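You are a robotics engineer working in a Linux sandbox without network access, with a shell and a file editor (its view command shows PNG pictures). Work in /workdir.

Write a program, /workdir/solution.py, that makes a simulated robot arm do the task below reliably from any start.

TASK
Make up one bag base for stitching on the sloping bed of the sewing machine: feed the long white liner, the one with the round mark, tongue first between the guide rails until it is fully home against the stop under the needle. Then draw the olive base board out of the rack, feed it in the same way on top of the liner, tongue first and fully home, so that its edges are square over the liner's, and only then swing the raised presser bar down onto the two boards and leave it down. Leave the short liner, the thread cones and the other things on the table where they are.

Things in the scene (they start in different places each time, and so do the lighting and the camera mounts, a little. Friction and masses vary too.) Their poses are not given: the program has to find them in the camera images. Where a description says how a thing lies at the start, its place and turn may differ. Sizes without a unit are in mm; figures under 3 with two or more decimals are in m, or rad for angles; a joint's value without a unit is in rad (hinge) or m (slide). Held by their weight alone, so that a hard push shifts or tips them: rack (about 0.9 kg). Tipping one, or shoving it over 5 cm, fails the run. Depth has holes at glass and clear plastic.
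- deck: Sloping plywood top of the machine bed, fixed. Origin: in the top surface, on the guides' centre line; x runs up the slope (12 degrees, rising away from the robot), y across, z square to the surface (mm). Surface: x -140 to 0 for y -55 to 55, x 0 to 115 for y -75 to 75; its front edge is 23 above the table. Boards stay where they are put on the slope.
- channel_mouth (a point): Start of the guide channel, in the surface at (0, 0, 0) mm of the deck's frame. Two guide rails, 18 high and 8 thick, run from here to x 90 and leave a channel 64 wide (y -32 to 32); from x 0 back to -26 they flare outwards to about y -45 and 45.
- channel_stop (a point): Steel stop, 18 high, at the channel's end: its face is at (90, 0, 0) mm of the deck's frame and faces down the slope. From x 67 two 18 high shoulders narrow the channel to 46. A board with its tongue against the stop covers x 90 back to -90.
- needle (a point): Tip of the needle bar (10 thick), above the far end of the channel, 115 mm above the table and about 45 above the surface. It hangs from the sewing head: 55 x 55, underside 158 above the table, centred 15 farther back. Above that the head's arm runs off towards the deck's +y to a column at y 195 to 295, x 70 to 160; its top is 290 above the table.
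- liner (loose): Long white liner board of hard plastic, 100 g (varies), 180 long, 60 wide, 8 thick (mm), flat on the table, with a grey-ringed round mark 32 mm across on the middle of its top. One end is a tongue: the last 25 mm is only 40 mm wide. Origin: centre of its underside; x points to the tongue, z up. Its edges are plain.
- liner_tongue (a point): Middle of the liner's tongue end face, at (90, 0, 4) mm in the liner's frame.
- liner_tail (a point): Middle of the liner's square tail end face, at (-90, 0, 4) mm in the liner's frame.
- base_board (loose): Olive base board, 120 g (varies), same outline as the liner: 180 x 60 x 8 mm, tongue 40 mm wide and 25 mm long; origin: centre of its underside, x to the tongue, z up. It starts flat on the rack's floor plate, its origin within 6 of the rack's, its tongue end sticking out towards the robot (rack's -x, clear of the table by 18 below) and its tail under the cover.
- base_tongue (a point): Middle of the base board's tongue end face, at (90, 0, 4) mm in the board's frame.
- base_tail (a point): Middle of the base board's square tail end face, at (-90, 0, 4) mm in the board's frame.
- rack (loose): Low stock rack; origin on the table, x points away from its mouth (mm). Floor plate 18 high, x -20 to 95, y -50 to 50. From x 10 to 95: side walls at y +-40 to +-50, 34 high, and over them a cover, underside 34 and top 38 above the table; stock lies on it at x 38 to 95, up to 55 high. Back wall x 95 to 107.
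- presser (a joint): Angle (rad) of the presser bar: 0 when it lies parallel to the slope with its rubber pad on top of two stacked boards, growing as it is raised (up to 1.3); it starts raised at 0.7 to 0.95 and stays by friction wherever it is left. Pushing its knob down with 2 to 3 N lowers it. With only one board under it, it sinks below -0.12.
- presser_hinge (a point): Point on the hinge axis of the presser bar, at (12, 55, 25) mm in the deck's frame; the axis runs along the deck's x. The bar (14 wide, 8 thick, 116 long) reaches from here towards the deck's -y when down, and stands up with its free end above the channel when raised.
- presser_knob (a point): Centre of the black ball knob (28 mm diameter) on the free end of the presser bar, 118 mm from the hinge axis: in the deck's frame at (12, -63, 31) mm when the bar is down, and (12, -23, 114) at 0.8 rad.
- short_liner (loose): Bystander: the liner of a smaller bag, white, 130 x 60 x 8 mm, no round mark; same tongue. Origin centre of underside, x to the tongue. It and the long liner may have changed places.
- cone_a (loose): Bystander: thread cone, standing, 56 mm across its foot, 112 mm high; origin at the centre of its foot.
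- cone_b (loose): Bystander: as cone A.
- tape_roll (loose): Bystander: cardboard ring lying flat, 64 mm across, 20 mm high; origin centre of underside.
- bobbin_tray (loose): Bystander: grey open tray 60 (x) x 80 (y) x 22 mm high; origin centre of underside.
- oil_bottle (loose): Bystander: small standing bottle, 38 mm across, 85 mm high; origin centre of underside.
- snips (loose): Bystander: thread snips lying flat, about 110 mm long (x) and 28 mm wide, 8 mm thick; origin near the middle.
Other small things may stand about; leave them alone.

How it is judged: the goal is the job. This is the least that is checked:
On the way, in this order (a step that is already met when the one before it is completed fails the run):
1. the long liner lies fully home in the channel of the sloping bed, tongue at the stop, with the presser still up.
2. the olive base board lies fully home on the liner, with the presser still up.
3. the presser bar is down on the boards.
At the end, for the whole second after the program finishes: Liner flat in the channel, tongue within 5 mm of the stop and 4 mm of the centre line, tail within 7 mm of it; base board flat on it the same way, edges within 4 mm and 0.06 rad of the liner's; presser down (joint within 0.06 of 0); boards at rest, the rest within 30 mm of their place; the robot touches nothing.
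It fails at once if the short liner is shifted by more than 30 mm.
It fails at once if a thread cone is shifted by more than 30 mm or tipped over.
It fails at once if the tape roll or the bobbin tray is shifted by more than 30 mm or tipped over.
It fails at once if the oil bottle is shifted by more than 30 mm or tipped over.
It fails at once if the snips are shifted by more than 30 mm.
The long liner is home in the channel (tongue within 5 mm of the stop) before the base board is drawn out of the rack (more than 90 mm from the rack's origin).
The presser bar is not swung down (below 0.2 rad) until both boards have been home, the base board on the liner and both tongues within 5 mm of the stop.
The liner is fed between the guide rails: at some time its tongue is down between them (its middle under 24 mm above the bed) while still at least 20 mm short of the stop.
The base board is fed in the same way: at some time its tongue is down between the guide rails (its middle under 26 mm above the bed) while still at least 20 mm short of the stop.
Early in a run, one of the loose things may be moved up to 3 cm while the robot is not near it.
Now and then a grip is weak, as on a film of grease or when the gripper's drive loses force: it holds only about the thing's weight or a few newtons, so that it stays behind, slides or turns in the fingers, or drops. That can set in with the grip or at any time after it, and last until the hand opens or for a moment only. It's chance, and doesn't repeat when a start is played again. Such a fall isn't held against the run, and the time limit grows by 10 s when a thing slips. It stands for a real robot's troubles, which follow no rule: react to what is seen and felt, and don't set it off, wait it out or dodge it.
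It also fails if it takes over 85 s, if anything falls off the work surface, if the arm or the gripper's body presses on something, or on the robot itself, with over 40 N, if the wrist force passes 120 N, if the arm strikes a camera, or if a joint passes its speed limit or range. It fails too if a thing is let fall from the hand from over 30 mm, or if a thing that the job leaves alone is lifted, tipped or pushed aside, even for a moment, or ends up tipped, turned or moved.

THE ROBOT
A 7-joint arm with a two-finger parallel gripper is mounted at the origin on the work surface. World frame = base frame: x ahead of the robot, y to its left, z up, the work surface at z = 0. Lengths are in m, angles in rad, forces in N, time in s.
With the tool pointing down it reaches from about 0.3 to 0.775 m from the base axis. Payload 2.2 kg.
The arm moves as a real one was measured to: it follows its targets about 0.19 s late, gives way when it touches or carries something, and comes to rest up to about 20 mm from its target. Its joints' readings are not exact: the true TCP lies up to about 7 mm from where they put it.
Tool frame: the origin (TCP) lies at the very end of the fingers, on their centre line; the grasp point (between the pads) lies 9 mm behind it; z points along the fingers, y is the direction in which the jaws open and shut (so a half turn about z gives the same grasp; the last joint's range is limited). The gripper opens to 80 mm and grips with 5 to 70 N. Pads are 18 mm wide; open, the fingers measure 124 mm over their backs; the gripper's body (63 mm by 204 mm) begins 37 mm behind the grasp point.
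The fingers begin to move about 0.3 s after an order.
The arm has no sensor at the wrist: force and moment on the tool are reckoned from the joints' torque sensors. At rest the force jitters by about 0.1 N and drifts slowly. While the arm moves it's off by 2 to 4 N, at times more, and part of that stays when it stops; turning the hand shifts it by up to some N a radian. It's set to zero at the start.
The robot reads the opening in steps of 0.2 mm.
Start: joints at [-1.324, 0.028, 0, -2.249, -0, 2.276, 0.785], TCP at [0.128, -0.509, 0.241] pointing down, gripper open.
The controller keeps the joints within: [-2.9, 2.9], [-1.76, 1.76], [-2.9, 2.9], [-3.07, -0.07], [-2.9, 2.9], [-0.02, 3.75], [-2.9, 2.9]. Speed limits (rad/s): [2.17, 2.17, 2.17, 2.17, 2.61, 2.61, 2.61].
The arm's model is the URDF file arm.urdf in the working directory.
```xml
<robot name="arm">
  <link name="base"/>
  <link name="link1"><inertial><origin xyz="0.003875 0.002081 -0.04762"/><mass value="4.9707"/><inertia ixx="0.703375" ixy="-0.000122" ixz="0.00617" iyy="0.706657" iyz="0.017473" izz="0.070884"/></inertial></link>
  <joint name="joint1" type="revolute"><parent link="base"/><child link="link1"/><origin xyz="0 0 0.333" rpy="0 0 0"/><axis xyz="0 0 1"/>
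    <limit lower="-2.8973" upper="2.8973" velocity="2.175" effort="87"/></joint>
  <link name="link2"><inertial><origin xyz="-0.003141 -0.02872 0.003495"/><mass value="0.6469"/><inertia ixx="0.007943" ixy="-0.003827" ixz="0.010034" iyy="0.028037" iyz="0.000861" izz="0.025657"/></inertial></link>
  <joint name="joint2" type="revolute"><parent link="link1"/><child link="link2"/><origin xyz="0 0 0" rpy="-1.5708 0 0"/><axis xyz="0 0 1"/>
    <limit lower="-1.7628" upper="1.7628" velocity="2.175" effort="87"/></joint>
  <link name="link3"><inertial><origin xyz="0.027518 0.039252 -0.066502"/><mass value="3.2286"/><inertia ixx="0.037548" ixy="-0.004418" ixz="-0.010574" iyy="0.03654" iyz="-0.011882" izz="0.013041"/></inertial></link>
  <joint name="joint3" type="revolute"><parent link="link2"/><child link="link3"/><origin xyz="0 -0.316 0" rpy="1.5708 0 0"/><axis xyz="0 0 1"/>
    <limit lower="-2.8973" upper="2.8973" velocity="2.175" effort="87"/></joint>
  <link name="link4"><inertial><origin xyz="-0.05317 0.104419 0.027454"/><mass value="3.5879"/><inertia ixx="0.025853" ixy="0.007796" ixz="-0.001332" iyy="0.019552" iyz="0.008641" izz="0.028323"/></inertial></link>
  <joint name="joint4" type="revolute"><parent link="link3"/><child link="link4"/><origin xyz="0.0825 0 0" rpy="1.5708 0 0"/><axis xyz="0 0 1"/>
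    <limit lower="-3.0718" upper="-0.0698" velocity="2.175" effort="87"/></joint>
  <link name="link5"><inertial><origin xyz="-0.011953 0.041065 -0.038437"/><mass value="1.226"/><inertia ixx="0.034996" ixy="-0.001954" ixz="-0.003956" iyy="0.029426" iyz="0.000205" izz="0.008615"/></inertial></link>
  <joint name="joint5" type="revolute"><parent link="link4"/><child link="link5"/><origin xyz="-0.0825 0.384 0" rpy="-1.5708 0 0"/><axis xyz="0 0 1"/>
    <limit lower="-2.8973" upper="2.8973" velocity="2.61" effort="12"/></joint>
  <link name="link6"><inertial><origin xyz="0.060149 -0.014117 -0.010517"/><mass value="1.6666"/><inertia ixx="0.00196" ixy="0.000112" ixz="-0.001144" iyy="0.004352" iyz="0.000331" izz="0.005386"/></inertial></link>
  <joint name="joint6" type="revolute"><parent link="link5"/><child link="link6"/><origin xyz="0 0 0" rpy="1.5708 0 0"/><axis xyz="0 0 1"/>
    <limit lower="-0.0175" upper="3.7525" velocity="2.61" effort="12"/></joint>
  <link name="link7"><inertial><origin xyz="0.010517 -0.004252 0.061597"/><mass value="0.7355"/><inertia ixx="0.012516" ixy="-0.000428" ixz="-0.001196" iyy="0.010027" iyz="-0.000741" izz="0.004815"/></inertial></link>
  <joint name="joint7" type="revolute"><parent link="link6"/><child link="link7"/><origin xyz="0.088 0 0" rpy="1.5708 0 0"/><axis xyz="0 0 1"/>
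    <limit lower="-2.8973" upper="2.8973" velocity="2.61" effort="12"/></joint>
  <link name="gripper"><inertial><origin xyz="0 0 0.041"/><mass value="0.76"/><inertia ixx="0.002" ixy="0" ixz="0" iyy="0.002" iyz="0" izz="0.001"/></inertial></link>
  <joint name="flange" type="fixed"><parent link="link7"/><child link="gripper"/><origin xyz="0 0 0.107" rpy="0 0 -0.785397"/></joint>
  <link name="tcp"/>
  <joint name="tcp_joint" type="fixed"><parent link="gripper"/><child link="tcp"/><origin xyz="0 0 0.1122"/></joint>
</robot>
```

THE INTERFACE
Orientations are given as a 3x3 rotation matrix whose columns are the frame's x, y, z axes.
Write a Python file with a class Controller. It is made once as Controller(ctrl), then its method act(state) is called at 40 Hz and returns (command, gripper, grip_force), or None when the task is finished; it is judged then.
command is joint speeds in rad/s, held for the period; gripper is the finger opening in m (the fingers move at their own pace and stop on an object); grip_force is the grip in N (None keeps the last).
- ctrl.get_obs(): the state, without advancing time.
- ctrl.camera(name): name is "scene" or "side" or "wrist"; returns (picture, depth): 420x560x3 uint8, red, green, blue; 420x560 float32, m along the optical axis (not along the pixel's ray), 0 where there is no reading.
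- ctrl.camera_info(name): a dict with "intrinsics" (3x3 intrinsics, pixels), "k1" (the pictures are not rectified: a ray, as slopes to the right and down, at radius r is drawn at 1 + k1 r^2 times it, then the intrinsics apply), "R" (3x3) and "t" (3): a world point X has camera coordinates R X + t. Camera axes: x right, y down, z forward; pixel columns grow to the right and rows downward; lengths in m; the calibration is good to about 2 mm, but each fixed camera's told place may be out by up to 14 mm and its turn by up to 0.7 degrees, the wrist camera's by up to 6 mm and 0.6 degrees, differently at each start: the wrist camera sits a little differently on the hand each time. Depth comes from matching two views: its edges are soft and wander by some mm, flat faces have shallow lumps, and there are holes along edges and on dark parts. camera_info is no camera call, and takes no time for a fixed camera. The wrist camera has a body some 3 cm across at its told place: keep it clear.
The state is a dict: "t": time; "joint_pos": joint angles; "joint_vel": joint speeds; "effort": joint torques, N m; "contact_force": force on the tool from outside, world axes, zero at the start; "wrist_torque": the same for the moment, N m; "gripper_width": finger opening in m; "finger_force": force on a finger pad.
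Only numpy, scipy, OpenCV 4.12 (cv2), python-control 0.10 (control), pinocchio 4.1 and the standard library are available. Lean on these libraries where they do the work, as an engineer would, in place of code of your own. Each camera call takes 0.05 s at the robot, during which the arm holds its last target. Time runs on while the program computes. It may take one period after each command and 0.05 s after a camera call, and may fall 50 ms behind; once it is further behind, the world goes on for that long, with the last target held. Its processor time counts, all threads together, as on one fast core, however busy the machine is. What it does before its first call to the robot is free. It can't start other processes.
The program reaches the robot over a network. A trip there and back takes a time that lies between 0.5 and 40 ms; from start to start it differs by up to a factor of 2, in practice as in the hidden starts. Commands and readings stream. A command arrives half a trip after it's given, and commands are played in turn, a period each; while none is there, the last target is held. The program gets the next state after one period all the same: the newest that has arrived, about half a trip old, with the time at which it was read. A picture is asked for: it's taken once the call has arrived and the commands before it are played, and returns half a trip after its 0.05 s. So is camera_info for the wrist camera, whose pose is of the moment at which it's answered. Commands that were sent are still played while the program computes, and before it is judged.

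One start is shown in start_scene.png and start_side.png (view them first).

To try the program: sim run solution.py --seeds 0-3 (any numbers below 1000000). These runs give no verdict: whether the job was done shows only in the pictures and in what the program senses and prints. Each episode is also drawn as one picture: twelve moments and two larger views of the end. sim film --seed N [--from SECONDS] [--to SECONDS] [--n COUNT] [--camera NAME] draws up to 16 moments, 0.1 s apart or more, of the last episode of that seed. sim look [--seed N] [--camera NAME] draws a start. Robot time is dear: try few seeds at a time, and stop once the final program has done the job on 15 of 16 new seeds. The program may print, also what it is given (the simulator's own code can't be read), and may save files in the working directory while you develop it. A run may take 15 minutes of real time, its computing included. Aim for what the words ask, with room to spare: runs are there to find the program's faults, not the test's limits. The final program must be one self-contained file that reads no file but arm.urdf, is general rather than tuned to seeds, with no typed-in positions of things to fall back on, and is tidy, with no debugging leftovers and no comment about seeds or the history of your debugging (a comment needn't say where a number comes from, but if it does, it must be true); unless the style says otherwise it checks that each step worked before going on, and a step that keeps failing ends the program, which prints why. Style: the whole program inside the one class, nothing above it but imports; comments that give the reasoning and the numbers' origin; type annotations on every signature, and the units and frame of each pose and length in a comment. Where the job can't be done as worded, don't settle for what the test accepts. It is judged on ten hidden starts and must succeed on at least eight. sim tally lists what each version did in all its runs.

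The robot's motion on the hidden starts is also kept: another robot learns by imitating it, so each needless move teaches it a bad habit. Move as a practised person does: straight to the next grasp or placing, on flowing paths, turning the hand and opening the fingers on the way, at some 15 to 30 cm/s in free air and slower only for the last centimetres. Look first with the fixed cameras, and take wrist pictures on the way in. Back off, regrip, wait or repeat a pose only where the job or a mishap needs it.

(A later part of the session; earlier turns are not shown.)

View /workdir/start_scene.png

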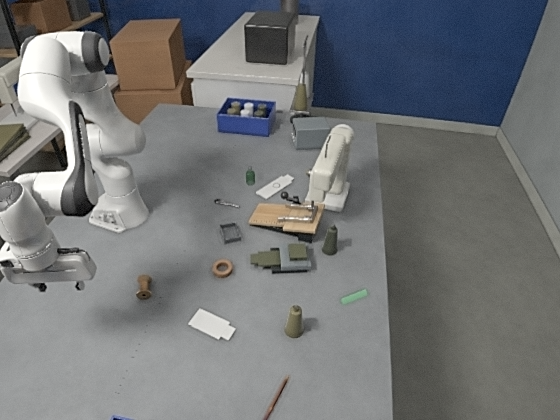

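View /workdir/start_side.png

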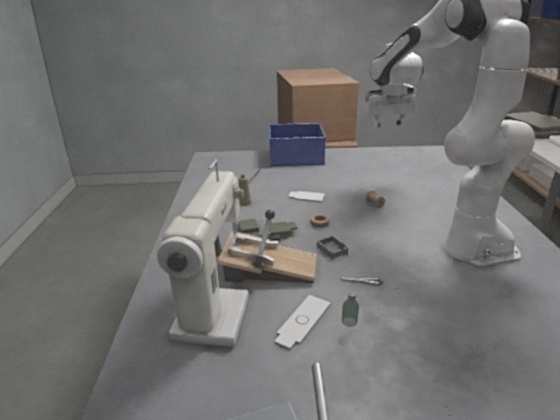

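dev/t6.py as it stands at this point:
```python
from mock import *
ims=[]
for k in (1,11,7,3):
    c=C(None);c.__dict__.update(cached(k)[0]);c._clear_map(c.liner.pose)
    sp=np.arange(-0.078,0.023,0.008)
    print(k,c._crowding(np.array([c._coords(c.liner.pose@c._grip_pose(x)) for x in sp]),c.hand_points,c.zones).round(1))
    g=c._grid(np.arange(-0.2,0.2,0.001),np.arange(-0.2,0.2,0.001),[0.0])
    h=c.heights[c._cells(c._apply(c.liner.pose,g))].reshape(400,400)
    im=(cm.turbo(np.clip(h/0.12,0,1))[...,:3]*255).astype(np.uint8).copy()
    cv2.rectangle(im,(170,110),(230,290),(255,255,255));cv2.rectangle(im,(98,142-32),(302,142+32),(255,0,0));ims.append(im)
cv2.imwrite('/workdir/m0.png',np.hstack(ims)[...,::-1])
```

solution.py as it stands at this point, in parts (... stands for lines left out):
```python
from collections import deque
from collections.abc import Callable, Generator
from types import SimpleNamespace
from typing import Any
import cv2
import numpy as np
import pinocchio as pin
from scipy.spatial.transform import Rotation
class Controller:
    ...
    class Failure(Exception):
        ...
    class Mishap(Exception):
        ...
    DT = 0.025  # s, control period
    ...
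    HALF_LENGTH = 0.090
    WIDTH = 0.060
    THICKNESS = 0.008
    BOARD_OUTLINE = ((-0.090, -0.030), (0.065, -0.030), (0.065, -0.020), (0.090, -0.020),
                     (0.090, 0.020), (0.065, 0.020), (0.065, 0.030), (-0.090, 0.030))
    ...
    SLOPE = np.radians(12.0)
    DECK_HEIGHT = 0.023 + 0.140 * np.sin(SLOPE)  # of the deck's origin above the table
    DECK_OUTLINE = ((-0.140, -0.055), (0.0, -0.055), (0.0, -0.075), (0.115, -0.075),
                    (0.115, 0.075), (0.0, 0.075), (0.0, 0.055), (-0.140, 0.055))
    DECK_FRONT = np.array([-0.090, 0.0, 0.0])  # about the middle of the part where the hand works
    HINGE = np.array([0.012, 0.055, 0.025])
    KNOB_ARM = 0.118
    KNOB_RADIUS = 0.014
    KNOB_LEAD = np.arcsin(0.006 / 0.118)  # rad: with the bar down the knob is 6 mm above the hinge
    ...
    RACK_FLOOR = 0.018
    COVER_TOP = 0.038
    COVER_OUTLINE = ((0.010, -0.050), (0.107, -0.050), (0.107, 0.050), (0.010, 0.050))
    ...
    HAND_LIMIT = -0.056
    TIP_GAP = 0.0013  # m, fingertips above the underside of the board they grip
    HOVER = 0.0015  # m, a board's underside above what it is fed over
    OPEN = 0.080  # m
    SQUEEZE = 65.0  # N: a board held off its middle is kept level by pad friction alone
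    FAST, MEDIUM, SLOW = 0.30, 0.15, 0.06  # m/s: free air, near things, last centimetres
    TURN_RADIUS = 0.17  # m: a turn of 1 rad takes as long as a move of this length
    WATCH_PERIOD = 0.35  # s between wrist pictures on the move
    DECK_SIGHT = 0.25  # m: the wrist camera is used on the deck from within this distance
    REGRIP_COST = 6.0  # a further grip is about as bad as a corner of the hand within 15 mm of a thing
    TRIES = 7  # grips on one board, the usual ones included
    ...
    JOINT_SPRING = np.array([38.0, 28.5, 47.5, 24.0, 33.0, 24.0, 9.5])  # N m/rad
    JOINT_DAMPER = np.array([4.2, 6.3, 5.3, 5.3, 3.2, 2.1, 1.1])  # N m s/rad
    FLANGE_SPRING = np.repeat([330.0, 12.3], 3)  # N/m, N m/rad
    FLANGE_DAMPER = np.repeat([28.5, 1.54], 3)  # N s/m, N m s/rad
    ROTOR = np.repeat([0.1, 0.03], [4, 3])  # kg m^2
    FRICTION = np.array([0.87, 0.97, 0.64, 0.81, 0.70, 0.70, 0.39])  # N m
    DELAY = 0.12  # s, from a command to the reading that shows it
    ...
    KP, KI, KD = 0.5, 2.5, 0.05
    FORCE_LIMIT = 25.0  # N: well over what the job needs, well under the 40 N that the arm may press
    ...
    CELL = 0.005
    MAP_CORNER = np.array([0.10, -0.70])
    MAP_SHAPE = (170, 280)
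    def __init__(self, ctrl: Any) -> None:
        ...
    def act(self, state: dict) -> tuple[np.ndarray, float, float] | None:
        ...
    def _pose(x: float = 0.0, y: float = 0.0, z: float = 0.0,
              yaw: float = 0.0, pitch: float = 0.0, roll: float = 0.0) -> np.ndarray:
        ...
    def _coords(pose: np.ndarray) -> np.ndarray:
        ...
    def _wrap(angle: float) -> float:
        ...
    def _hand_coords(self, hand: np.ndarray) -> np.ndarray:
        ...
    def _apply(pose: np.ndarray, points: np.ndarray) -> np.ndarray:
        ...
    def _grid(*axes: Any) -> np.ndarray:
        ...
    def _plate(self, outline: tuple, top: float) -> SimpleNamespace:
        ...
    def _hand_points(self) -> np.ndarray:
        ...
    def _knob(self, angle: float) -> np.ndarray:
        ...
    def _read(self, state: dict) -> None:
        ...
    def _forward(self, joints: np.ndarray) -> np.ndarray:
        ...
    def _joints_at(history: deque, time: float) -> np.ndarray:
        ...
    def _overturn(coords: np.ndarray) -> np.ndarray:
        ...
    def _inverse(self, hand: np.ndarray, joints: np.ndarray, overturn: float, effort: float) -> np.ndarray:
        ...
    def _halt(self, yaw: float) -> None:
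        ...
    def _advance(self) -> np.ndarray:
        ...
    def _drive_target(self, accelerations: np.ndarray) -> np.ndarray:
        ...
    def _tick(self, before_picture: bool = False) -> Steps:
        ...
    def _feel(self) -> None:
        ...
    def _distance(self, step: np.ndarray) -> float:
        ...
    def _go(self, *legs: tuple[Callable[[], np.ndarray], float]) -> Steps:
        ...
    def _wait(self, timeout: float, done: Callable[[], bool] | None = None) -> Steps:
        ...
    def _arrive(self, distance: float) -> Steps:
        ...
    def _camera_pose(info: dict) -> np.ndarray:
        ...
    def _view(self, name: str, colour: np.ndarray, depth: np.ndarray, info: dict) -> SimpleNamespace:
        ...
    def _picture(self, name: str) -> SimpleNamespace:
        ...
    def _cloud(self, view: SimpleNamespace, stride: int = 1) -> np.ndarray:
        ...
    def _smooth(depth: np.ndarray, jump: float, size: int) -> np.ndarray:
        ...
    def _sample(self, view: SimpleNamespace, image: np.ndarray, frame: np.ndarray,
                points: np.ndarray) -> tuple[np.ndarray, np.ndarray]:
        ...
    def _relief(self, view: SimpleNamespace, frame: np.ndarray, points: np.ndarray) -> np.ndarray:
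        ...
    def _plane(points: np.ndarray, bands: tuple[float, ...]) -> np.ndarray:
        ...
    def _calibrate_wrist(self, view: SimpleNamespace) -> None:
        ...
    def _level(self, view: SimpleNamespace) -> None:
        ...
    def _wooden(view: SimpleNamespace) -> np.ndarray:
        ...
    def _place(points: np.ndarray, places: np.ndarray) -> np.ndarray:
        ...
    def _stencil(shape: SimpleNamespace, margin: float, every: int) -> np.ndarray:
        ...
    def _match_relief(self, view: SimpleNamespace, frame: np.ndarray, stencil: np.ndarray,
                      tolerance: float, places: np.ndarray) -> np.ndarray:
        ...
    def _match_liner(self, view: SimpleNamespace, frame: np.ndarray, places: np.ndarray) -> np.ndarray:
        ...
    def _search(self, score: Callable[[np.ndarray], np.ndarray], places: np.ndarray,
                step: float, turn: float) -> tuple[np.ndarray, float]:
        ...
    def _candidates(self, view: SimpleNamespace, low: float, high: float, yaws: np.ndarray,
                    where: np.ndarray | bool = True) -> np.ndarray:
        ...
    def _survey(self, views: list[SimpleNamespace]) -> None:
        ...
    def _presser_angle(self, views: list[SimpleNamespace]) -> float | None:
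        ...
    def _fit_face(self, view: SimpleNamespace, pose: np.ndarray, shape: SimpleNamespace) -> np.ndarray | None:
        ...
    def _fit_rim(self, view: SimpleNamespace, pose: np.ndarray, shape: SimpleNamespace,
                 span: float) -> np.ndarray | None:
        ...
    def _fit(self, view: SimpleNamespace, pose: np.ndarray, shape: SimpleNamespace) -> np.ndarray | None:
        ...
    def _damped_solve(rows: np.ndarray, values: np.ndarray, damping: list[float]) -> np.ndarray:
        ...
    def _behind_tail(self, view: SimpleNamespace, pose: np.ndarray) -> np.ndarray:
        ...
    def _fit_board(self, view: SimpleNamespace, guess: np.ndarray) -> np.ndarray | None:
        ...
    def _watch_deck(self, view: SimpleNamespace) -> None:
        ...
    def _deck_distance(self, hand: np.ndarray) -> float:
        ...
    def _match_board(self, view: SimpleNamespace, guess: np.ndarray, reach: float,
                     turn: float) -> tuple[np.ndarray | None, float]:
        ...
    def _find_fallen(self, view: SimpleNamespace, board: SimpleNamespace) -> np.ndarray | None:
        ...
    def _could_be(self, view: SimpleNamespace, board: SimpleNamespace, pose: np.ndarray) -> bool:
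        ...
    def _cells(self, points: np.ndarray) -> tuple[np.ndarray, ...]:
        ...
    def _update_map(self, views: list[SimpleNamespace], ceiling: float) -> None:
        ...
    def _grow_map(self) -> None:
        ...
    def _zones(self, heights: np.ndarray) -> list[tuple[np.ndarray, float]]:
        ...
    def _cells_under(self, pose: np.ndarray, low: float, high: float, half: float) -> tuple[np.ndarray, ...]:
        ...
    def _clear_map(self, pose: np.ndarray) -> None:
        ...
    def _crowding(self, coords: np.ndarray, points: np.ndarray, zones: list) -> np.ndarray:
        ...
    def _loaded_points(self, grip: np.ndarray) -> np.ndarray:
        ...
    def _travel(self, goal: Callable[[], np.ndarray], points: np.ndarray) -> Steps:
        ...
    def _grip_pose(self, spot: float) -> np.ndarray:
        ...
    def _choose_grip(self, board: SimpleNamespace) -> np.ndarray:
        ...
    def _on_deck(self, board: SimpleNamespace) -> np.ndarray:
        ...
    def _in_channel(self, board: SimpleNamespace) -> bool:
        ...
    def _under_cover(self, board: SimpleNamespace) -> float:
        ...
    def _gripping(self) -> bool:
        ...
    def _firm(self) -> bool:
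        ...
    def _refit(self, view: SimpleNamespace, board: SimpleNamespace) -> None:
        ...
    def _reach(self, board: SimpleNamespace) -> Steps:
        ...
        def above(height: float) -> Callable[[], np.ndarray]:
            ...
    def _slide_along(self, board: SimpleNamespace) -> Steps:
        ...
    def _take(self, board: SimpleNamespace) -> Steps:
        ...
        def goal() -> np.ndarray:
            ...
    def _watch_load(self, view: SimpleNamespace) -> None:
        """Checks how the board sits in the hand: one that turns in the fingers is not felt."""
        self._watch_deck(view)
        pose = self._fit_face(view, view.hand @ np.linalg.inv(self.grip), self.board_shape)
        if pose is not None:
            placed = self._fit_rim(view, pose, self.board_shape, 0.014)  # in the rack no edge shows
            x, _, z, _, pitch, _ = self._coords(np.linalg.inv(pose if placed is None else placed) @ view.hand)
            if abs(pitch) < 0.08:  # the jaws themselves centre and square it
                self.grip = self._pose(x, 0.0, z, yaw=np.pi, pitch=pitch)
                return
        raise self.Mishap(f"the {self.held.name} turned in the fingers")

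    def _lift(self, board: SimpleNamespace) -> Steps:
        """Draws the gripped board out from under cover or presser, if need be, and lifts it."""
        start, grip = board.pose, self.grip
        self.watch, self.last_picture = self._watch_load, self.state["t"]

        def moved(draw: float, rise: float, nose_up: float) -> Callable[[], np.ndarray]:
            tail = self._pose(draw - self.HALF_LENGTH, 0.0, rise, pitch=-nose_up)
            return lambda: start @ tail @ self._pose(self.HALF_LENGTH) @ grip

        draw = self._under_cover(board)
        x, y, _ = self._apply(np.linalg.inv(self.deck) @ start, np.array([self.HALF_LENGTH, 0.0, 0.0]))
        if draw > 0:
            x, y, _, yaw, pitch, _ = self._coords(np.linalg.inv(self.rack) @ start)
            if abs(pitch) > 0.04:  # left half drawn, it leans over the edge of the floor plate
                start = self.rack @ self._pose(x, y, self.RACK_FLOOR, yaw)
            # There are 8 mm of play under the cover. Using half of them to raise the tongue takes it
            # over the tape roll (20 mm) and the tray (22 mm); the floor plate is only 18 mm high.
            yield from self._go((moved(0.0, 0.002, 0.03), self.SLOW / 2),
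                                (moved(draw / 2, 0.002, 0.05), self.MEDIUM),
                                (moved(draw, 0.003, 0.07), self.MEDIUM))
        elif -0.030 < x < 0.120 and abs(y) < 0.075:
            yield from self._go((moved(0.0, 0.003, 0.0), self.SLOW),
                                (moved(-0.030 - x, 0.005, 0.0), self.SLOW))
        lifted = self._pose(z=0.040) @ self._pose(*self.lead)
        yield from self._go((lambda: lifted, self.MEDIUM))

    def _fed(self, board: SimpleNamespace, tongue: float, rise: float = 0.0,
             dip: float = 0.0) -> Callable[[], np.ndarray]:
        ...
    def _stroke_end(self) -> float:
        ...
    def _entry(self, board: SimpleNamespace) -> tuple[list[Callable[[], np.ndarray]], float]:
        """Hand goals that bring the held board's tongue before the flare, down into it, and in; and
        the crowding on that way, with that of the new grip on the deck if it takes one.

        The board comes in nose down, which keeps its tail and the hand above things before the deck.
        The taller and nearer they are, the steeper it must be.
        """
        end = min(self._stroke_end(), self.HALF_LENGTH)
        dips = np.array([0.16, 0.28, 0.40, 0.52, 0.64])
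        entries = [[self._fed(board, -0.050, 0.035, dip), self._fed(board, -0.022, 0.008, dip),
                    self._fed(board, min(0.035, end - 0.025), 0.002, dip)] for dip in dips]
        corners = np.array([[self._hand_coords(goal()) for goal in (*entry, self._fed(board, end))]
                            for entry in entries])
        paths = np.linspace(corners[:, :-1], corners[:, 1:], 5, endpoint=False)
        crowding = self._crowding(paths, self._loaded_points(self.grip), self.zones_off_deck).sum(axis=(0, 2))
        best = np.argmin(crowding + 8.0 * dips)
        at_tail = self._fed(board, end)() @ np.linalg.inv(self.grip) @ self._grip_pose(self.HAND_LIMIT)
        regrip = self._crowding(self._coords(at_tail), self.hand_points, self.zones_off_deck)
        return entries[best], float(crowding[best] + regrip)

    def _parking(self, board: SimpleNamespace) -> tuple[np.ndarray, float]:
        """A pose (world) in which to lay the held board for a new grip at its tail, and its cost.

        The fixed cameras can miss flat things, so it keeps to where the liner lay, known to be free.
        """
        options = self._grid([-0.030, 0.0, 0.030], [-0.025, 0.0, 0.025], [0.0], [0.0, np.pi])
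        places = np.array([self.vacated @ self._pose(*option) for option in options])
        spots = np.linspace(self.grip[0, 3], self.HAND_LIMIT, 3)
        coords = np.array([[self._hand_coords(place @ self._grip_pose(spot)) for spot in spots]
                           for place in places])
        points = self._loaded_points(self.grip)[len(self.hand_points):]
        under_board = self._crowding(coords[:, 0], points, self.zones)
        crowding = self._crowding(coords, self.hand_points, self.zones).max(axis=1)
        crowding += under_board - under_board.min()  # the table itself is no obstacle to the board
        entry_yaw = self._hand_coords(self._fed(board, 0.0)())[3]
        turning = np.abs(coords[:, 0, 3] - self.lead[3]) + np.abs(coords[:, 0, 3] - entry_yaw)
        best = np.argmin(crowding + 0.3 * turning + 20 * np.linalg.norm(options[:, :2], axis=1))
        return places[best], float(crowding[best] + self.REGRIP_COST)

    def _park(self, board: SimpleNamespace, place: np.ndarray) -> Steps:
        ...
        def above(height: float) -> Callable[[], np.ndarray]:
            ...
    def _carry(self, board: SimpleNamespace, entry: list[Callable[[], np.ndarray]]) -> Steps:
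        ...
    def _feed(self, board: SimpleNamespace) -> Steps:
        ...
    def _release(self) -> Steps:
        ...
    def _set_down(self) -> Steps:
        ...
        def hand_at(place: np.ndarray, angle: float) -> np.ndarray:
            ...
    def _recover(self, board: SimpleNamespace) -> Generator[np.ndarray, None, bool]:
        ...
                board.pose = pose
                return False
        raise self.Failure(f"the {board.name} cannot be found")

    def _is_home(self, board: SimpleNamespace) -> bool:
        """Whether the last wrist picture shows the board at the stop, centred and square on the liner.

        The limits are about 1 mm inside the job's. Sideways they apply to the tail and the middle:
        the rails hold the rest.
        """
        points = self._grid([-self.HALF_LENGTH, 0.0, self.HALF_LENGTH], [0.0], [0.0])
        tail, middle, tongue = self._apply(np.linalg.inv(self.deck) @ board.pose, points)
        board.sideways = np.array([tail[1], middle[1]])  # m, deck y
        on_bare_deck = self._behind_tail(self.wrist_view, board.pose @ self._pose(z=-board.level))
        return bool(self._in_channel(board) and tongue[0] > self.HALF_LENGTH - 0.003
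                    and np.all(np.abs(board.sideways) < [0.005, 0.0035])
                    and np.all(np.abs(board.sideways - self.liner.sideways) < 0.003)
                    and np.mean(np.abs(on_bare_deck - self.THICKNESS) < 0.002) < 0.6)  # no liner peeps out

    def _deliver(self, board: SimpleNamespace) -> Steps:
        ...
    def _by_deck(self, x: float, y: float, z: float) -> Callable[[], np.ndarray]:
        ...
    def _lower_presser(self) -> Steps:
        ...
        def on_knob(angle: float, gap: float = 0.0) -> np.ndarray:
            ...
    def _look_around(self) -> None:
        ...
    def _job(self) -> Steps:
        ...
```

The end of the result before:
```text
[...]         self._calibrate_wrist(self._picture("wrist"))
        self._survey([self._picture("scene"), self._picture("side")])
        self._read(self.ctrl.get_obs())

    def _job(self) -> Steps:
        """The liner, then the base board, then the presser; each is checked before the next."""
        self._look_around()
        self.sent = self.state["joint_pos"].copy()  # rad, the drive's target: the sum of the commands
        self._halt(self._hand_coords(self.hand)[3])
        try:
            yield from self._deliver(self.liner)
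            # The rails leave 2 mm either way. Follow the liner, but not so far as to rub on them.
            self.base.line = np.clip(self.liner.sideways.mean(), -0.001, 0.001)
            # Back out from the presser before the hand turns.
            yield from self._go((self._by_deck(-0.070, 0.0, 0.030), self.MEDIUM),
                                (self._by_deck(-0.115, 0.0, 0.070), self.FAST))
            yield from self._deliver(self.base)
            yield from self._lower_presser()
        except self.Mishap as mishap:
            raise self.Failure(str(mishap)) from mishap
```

```bash
cd /workdir && python3 - <<'E'
s=open('/workdir/solution.py').read()
def rep(a,b):
    global s
    assert s.count(a)==1,(s.count(a),a)
    s=s.replace(a,b)
rep("so it keeps to where the liner lay, known to be free.","so it keeps close to the free place that the liner left.")
rep('one that turns in the fingers is not felt','its turning in the fingers need not be felt')
rep("The limits are about 1 mm inside the job's.","The limits are 0.5 to 2 mm inside the job's.")
rep('''            x, y, _, yaw, pitch, _ = self._coords(np.linalg.inv(self.rack) @ start)
            if abs(pitch) > 0.04:  # left half drawn, it leans over the edge of the floor plate
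                start = self.rack @ self._pose(x, y, self.RACK_FLOOR, yaw)
''','''            along, across, _, yaw, pitch, _ = self._coords(np.linalg.inv(self.rack) @ start)
            if abs(pitch) > 0.04:  # left half drawn, it leans over the edge of the floor plate
                start = self.rack @ self._pose(along, across, self.RACK_FLOOR, yaw)
''')
rep('''        """Hand goals that bring the held board's tongue before the flare, down into it, and in; and
        the crowding on that way, with that of the new grip on the deck if it takes one.

        The board comes in nose down, which keeps its tail and the hand above things before the deck.
        The taller and nearer they are, the steeper it must be.
''','''        """Hand goals that bring the held board's tongue before the flare, down into it, and in.

        The board comes in nose down, which keeps its tail and the hand above things before the deck:
        the taller and nearer they are, the steeper. Also returns the crowding on that way, added to
        that of a grip by the tail where the stroke ends.
''')
open('/workdir/solution.py','w').write(s)
E
awk 'length>110{print FILENAME": "FNR": "length}' solution.py; cd dev; OMP_NUM_THREADS=1 python3 mock.py 11; cd ..; sim run solution.py --seeds 100-107; sim tally | tail -2
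```

```text
At 14.3 s the liner is home: -0.0 mm from the stop, -0.0 mm from the centre line.
At 31.3 s the base board is home: -0.0 mm from the stop, -0.0 mm from the centre line.
Done after 35.3 s: both boards are home and the presser is down.
seed 100: ran (30.48 s, 0.59 s of it while the program computed)
  peaks (forces smoothed over 0.04 s; joint_speed as a share of its limit): {'wrist_N': 13.25, 'joint_speed': 0.78}
  printed:
    At 11.6 s the liner is home: 0.2 mm from the stop, -0.5 mm from the centre line.
    At 25.1 s the base board is home: 0.0 mm from the stop, -0.9 mm from the centre line.
    Done after 29.1 s: both boards are home and the presser is down.
seed 101: ran (29.57 s, 0.72 s of it while the program computed)
  peaks (forces smoothed over 0.04 s; joint_speed as a share of its limit): {'wrist_N': 12.86, 'joint_speed': 0.83}
  printed:
    At 10.8 s the liner is home: 1.2 mm from the stop, -0.7 mm from the centre line.
    At 24.3 s the base board is home: 0.8 mm from the stop, +0.9 mm from the centre line.
    Done after 28.2 s: both boards are home and the presser is down.
seed 102: ran (35.17 s, 0.51 s of it while the program computed)
  peaks (forces smoothed over 0.04 s; joint_speed as a share of its limit): {'wrist_N': 13.5, 'joint_speed': 0.86}
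  printed:
    At 12.4 s the liner is home: 1.9 mm from the stop, -1.5 mm from the centre line.
    At 29.8 s the base board is home: 1.6 mm from the stop, -1.8 mm from the centre line.
    Done after 33.8 s: both boards are home and the presser is down.
seed 103: ran (34.19 s, 0.39 s of it while the program computed)
  peaks (forces smoothed over 0.04 s; joint_speed as a share of its limit): {'wrist_N': 11.42, 'joint_speed': 0.86}
  printed:
    At 11.5 s the liner is home: 0.1 mm from the stop, +1.7 mm from the centre line.
    At 28.6 s the base board is home: 0.4 mm from the stop, +0.1 mm from the centre line.
    Done after 32.8 s: both boards are home and the presser is down.
seed 104: ran (34.34 s, 0.42 s of it while the program computed)
  peaks (forces smoothed over 0.04 s; joint_speed as a share of its limit): {'wrist_N': 13.12, 'joint_speed': 0.87}
  printed:
    At 15.0 s the liner is home: 0.2 mm from the stop, -0.1 mm from the centre line.
    At 28.9 s the base board is home: 0.3 mm from the stop, -0.3 mm from the centre line.
    Done after 33.0 s: both boards are home and the presser is down.
seed 105: ran (31.32 s, 0.44 s of it while the program computed)
  peaks (forces smoothed over 0.04 s; joint_speed as a share of its limit): {'wrist_N': 12.2, 'joint_speed': 0.57}
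  printed:
    At 11.9 s the liner is home: 1.1 mm from the stop, -0.3 mm from the centre line.
    At 26.0 s the base board is home: 0.4 mm from the stop, +0.4 mm from the centre line.
    Done after 29.9 s: both boards are home and the presser is down.
seed 106: ran (31.91 s, 0.45 s of it while the program computed)
  peaks (forces smoothed over 0.04 s; joint_speed as a share of its limit): {'wrist_N': 12.01, 'joint_speed': 0.88}
  printed:
    At 13.0 s the liner is home: 1.5 mm from the stop, -2.1 mm from the centre line.
    At 26.4 s the base board is home: 0.2 mm from the stop, -1.5 mm from the centre line.
    Done after 30.5 s: both boards are home and the presser is down.
seed 107: ran (36.33 s, 0.72 s of it while the program computed)
  peaks (forces smoothed over 0.04 s; joint_speed as a share of its limit): {'wrist_N': 12.76, 'joint_speed': 0.8}
  printed:
    At 12.0 s the liner is home: 1.6 mm from the stop, -0.1 mm from the centre line.
    At 23.3 s the grip on the base board gave way.
    At 31.0 s the base board is home: 0.9 mm from the stop, -1.6 mm from the centre line.
    Done after 35.0 s: both boards are home and the presser is down.
seed 100 drawn, picture: /workdir/pics/film_35_100.png
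seed 101 drawn, picture: /workdir/pics/film_35_101.png
seed 102 drawn, picture: /workdir/pics/film_35_102.png
seed 103 drawn, picture: /workdir/pics/film_35_103.png
seed 104 drawn, picture: /workdir/pics/film_35_104.png
seed 105 drawn, picture: /workdir/pics/film_35_105.png
seed 106 drawn, picture: /workdir/pics/film_35_106.png
seed 107 drawn, picture: /workdir/pics/film_35_107.png
8 run
version 8, dev/slip.py: 1 runs, on seeds 5; peak wrist force 12 N, highest fall 45 mm, largest shift of a thing to be left alone 2 mm
version 9, solution.py as it stands: 8 runs, on seeds 100-107; peak wrist force 14 N, highest fall 0 mm, largest shift of a thing to be left alone 0 mm
```

```bash
cd /workdir && cat > dev/ends.py <<'E'
import cv2,sys,glob,numpy as np
T=[]
for s in range(int(sys.argv[1]),int(sys.argv[2])+1):
    im=cv2.imread(sorted(glob.glob(f'/workdir/pics/film_*_{s}.png'))[-1])[675:]
    im=cv2.resize(im,None,fx=.8,fy=.8);cv2.putText(im,str(s),(5,40),0,.9,(0,255,255),2);T.append(im)
cv2.imwrite('/workdir/m0.png',np.vstack([np.hstack(T[i:i+2]) for i in range(0,len(T),2)]))
E
python3 dev/ends.py 100 107
```

View /workdir/m0.png

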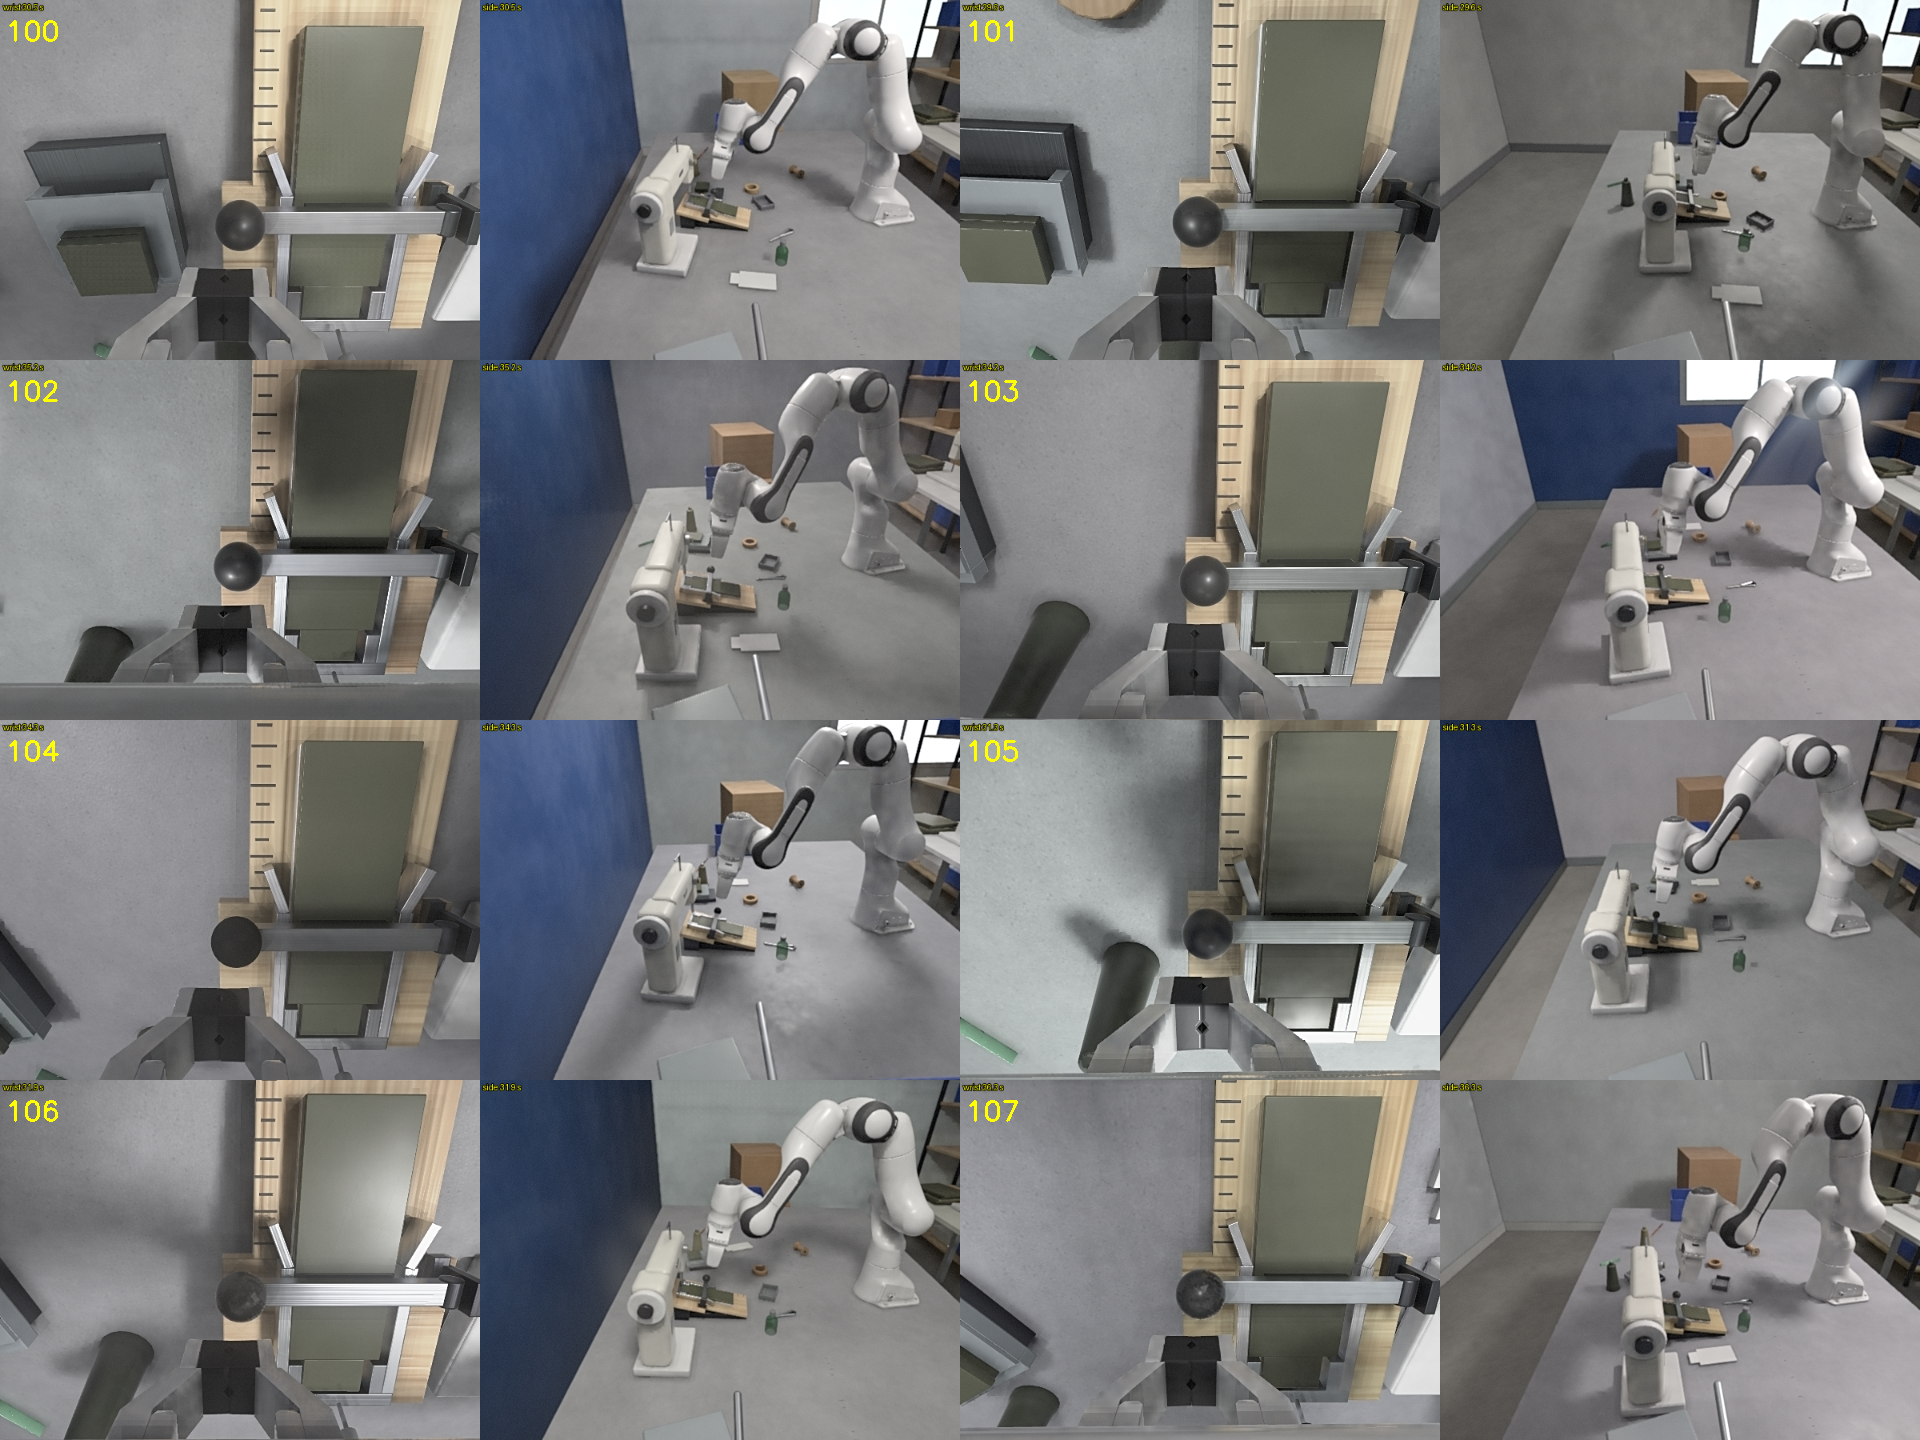

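```bash
cd /workdir && sim run solution.py --seeds 108-115; sim tally | tail -1; python3 dev/ends.py 108 115
```

View /workdir/m0.png

```text
seed 108: ran (31.5 s, 0.44 s of it while the program computed)
  peaks (forces smoothed over 0.04 s; joint_speed as a share of its limit): {'wrist_N': 12.58, 'joint_speed': 0.56}
  printed:
    At 11.8 s the liner is home: 0.3 mm from the stop, -1.6 mm from the centre line.
    At 26.0 s the base board is home: 0.0 mm from the stop, -0.7 mm from the centre line.
    Done after 30.1 s: both boards are home and the presser is down.
seed 109: ran (78.05 s, 0.47 s of it while the program computed)
  peaks (forces smoothed over 0.04 s; joint_speed as a share of its limit): {'wrist_N': 28.01, 'joint_speed': 0.59}
  printed:
    At 12.7 s the liner does not lie in the channel.
    At 23.4 s the liner does not lie in the channel.
    At 34.1 s the liner does not lie in the channel.
    At 44.8 s the liner does not lie in the channel.
    At 55.6 s the liner does not lie in the channel.
    At 66.0 s the liner does not lie in the channel.
    At 76.7 s the liner does not lie in the channel.
    Stopped after 76.7 s: the liner is not home after 7 tries.
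seed 110: ran (32.21 s, 0.38 s of it while the program computed)
  peaks (forces smoothed over 0.04 s; joint_speed as a share of its limit): {'wrist_N': 12.73, 'joint_speed': 0.71}
  printed:
    At 5.0 s the grip on the liner gave way.
    At 12.9 s the liner is home: 0.9 mm from the stop, -1.4 mm from the centre line.
    At 26.6 s the base board is home: 0.4 mm from the stop, -0.9 mm from the centre line.
    Done after 30.8 s: both boards are home and the presser is down.
seed 111: ran (31.02 s, 0.66 s of it while the program computed)
  peaks (forces smoothed over 0.04 s; joint_speed as a share of its limit): {'wrist_N': 11.44, 'joint_speed': 0.77}
  printed:
    At 12.0 s the liner is home: 0.4 mm from the stop, +1.2 mm from the centre line.
    At 25.5 s the base board is home: 0.3 mm from the stop, +1.1 mm from the centre line.
    Done after 29.6 s: both boards are home and the presser is down.
seed 112: ran (34.35 s, 0.61 s of it while the program computed)
  peaks (forces smoothed over 0.04 s; joint_speed as a share of its limit): {'wrist_N': 12.38, 'joint_speed': 0.69}
  printed:
    At 15.2 s the liner is home: 0.0 mm from the stop, +0.7 mm from the centre line.
    At 28.7 s the base board is home: 0.4 mm from the stop, +0.7 mm from the centre line.
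    Done after 33.0 s: both boards are home and the presser is down.
seed 113: ran (30.97 s, 0.42 s of it while the program computed)
  peaks (forces smoothed over 0.04 s; joint_speed as a share of its limit): {'wrist_N': 12.84, 'joint_speed': 0.85}
  printed:
    At 12.2 s the liner is home: 0.8 mm from the stop, -1.1 mm from the centre line.
    At 25.6 s the base board is home: 0.7 mm from the stop, -0.1 mm from the centre line.
    Done after 29.6 s: both boards are home and the presser is down.
seed 114: ran (33.98 s, 0.38 s of it while the program computed)
  peaks (forces smoothed over 0.04 s; joint_speed as a share of its limit): {'wrist_N': 12.73, 'joint_speed': 0.83}
  printed:
    At 6.4 s the grip on the liner gave way.
    At 8.0 s the grip on the liner gave way.
    At 14.7 s the liner is home: 1.1 mm from the stop, -0.7 mm from the centre line.
    At 28.5 s the base board is home: 0.5 mm from the stop, -0.1 mm from the centre line.
    Done after 32.6 s: both boards are home and the presser is down.
seed 115: ran (35.12 s, 0.63 s of it while the program computed)
  peaks (forces smoothed over 0.04 s; joint_speed as a share of its limit): {'wrist_N': 13.47, 'joint_speed': 0.82}
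  printed:
    At 5.6 s the grip on the liner gave way.
    At 5.7 s the liner slid out of the fingers.
    At 16.2 s the liner is home: 0.9 mm from the stop, -0.0 mm from the centre line.
    At 29.6 s the base board is home: 0.4 mm from the stop, +0.8 mm from the centre line.
    Done after 33.7 s: both boards are home and the presser is down.
seed 108 drawn, picture: /workdir/pics/film_43_108.png
seed 109 drawn, picture: /workdir/pics/film_43_109.png
seed 110 drawn, picture: /workdir/pics/film_43_110.png
seed 111 drawn, picture: /workdir/pics/film_43_111.png
seed 112 drawn, picture: /workdir/pics/film_43_112.png
seed 113 drawn, picture: /workdir/pics/film_43_113.png
seed 114 drawn, picture: /workdir/pics/film_43_114.png
seed 115 drawn, picture: /workdir/pics/film_43_115.png
8 run
version 9, solution.py as it stands: 16 runs, on seeds 100-115; peak wrist force 28 N, highest fall 8 mm, largest shift of a thing to be left alone 6 mm
```

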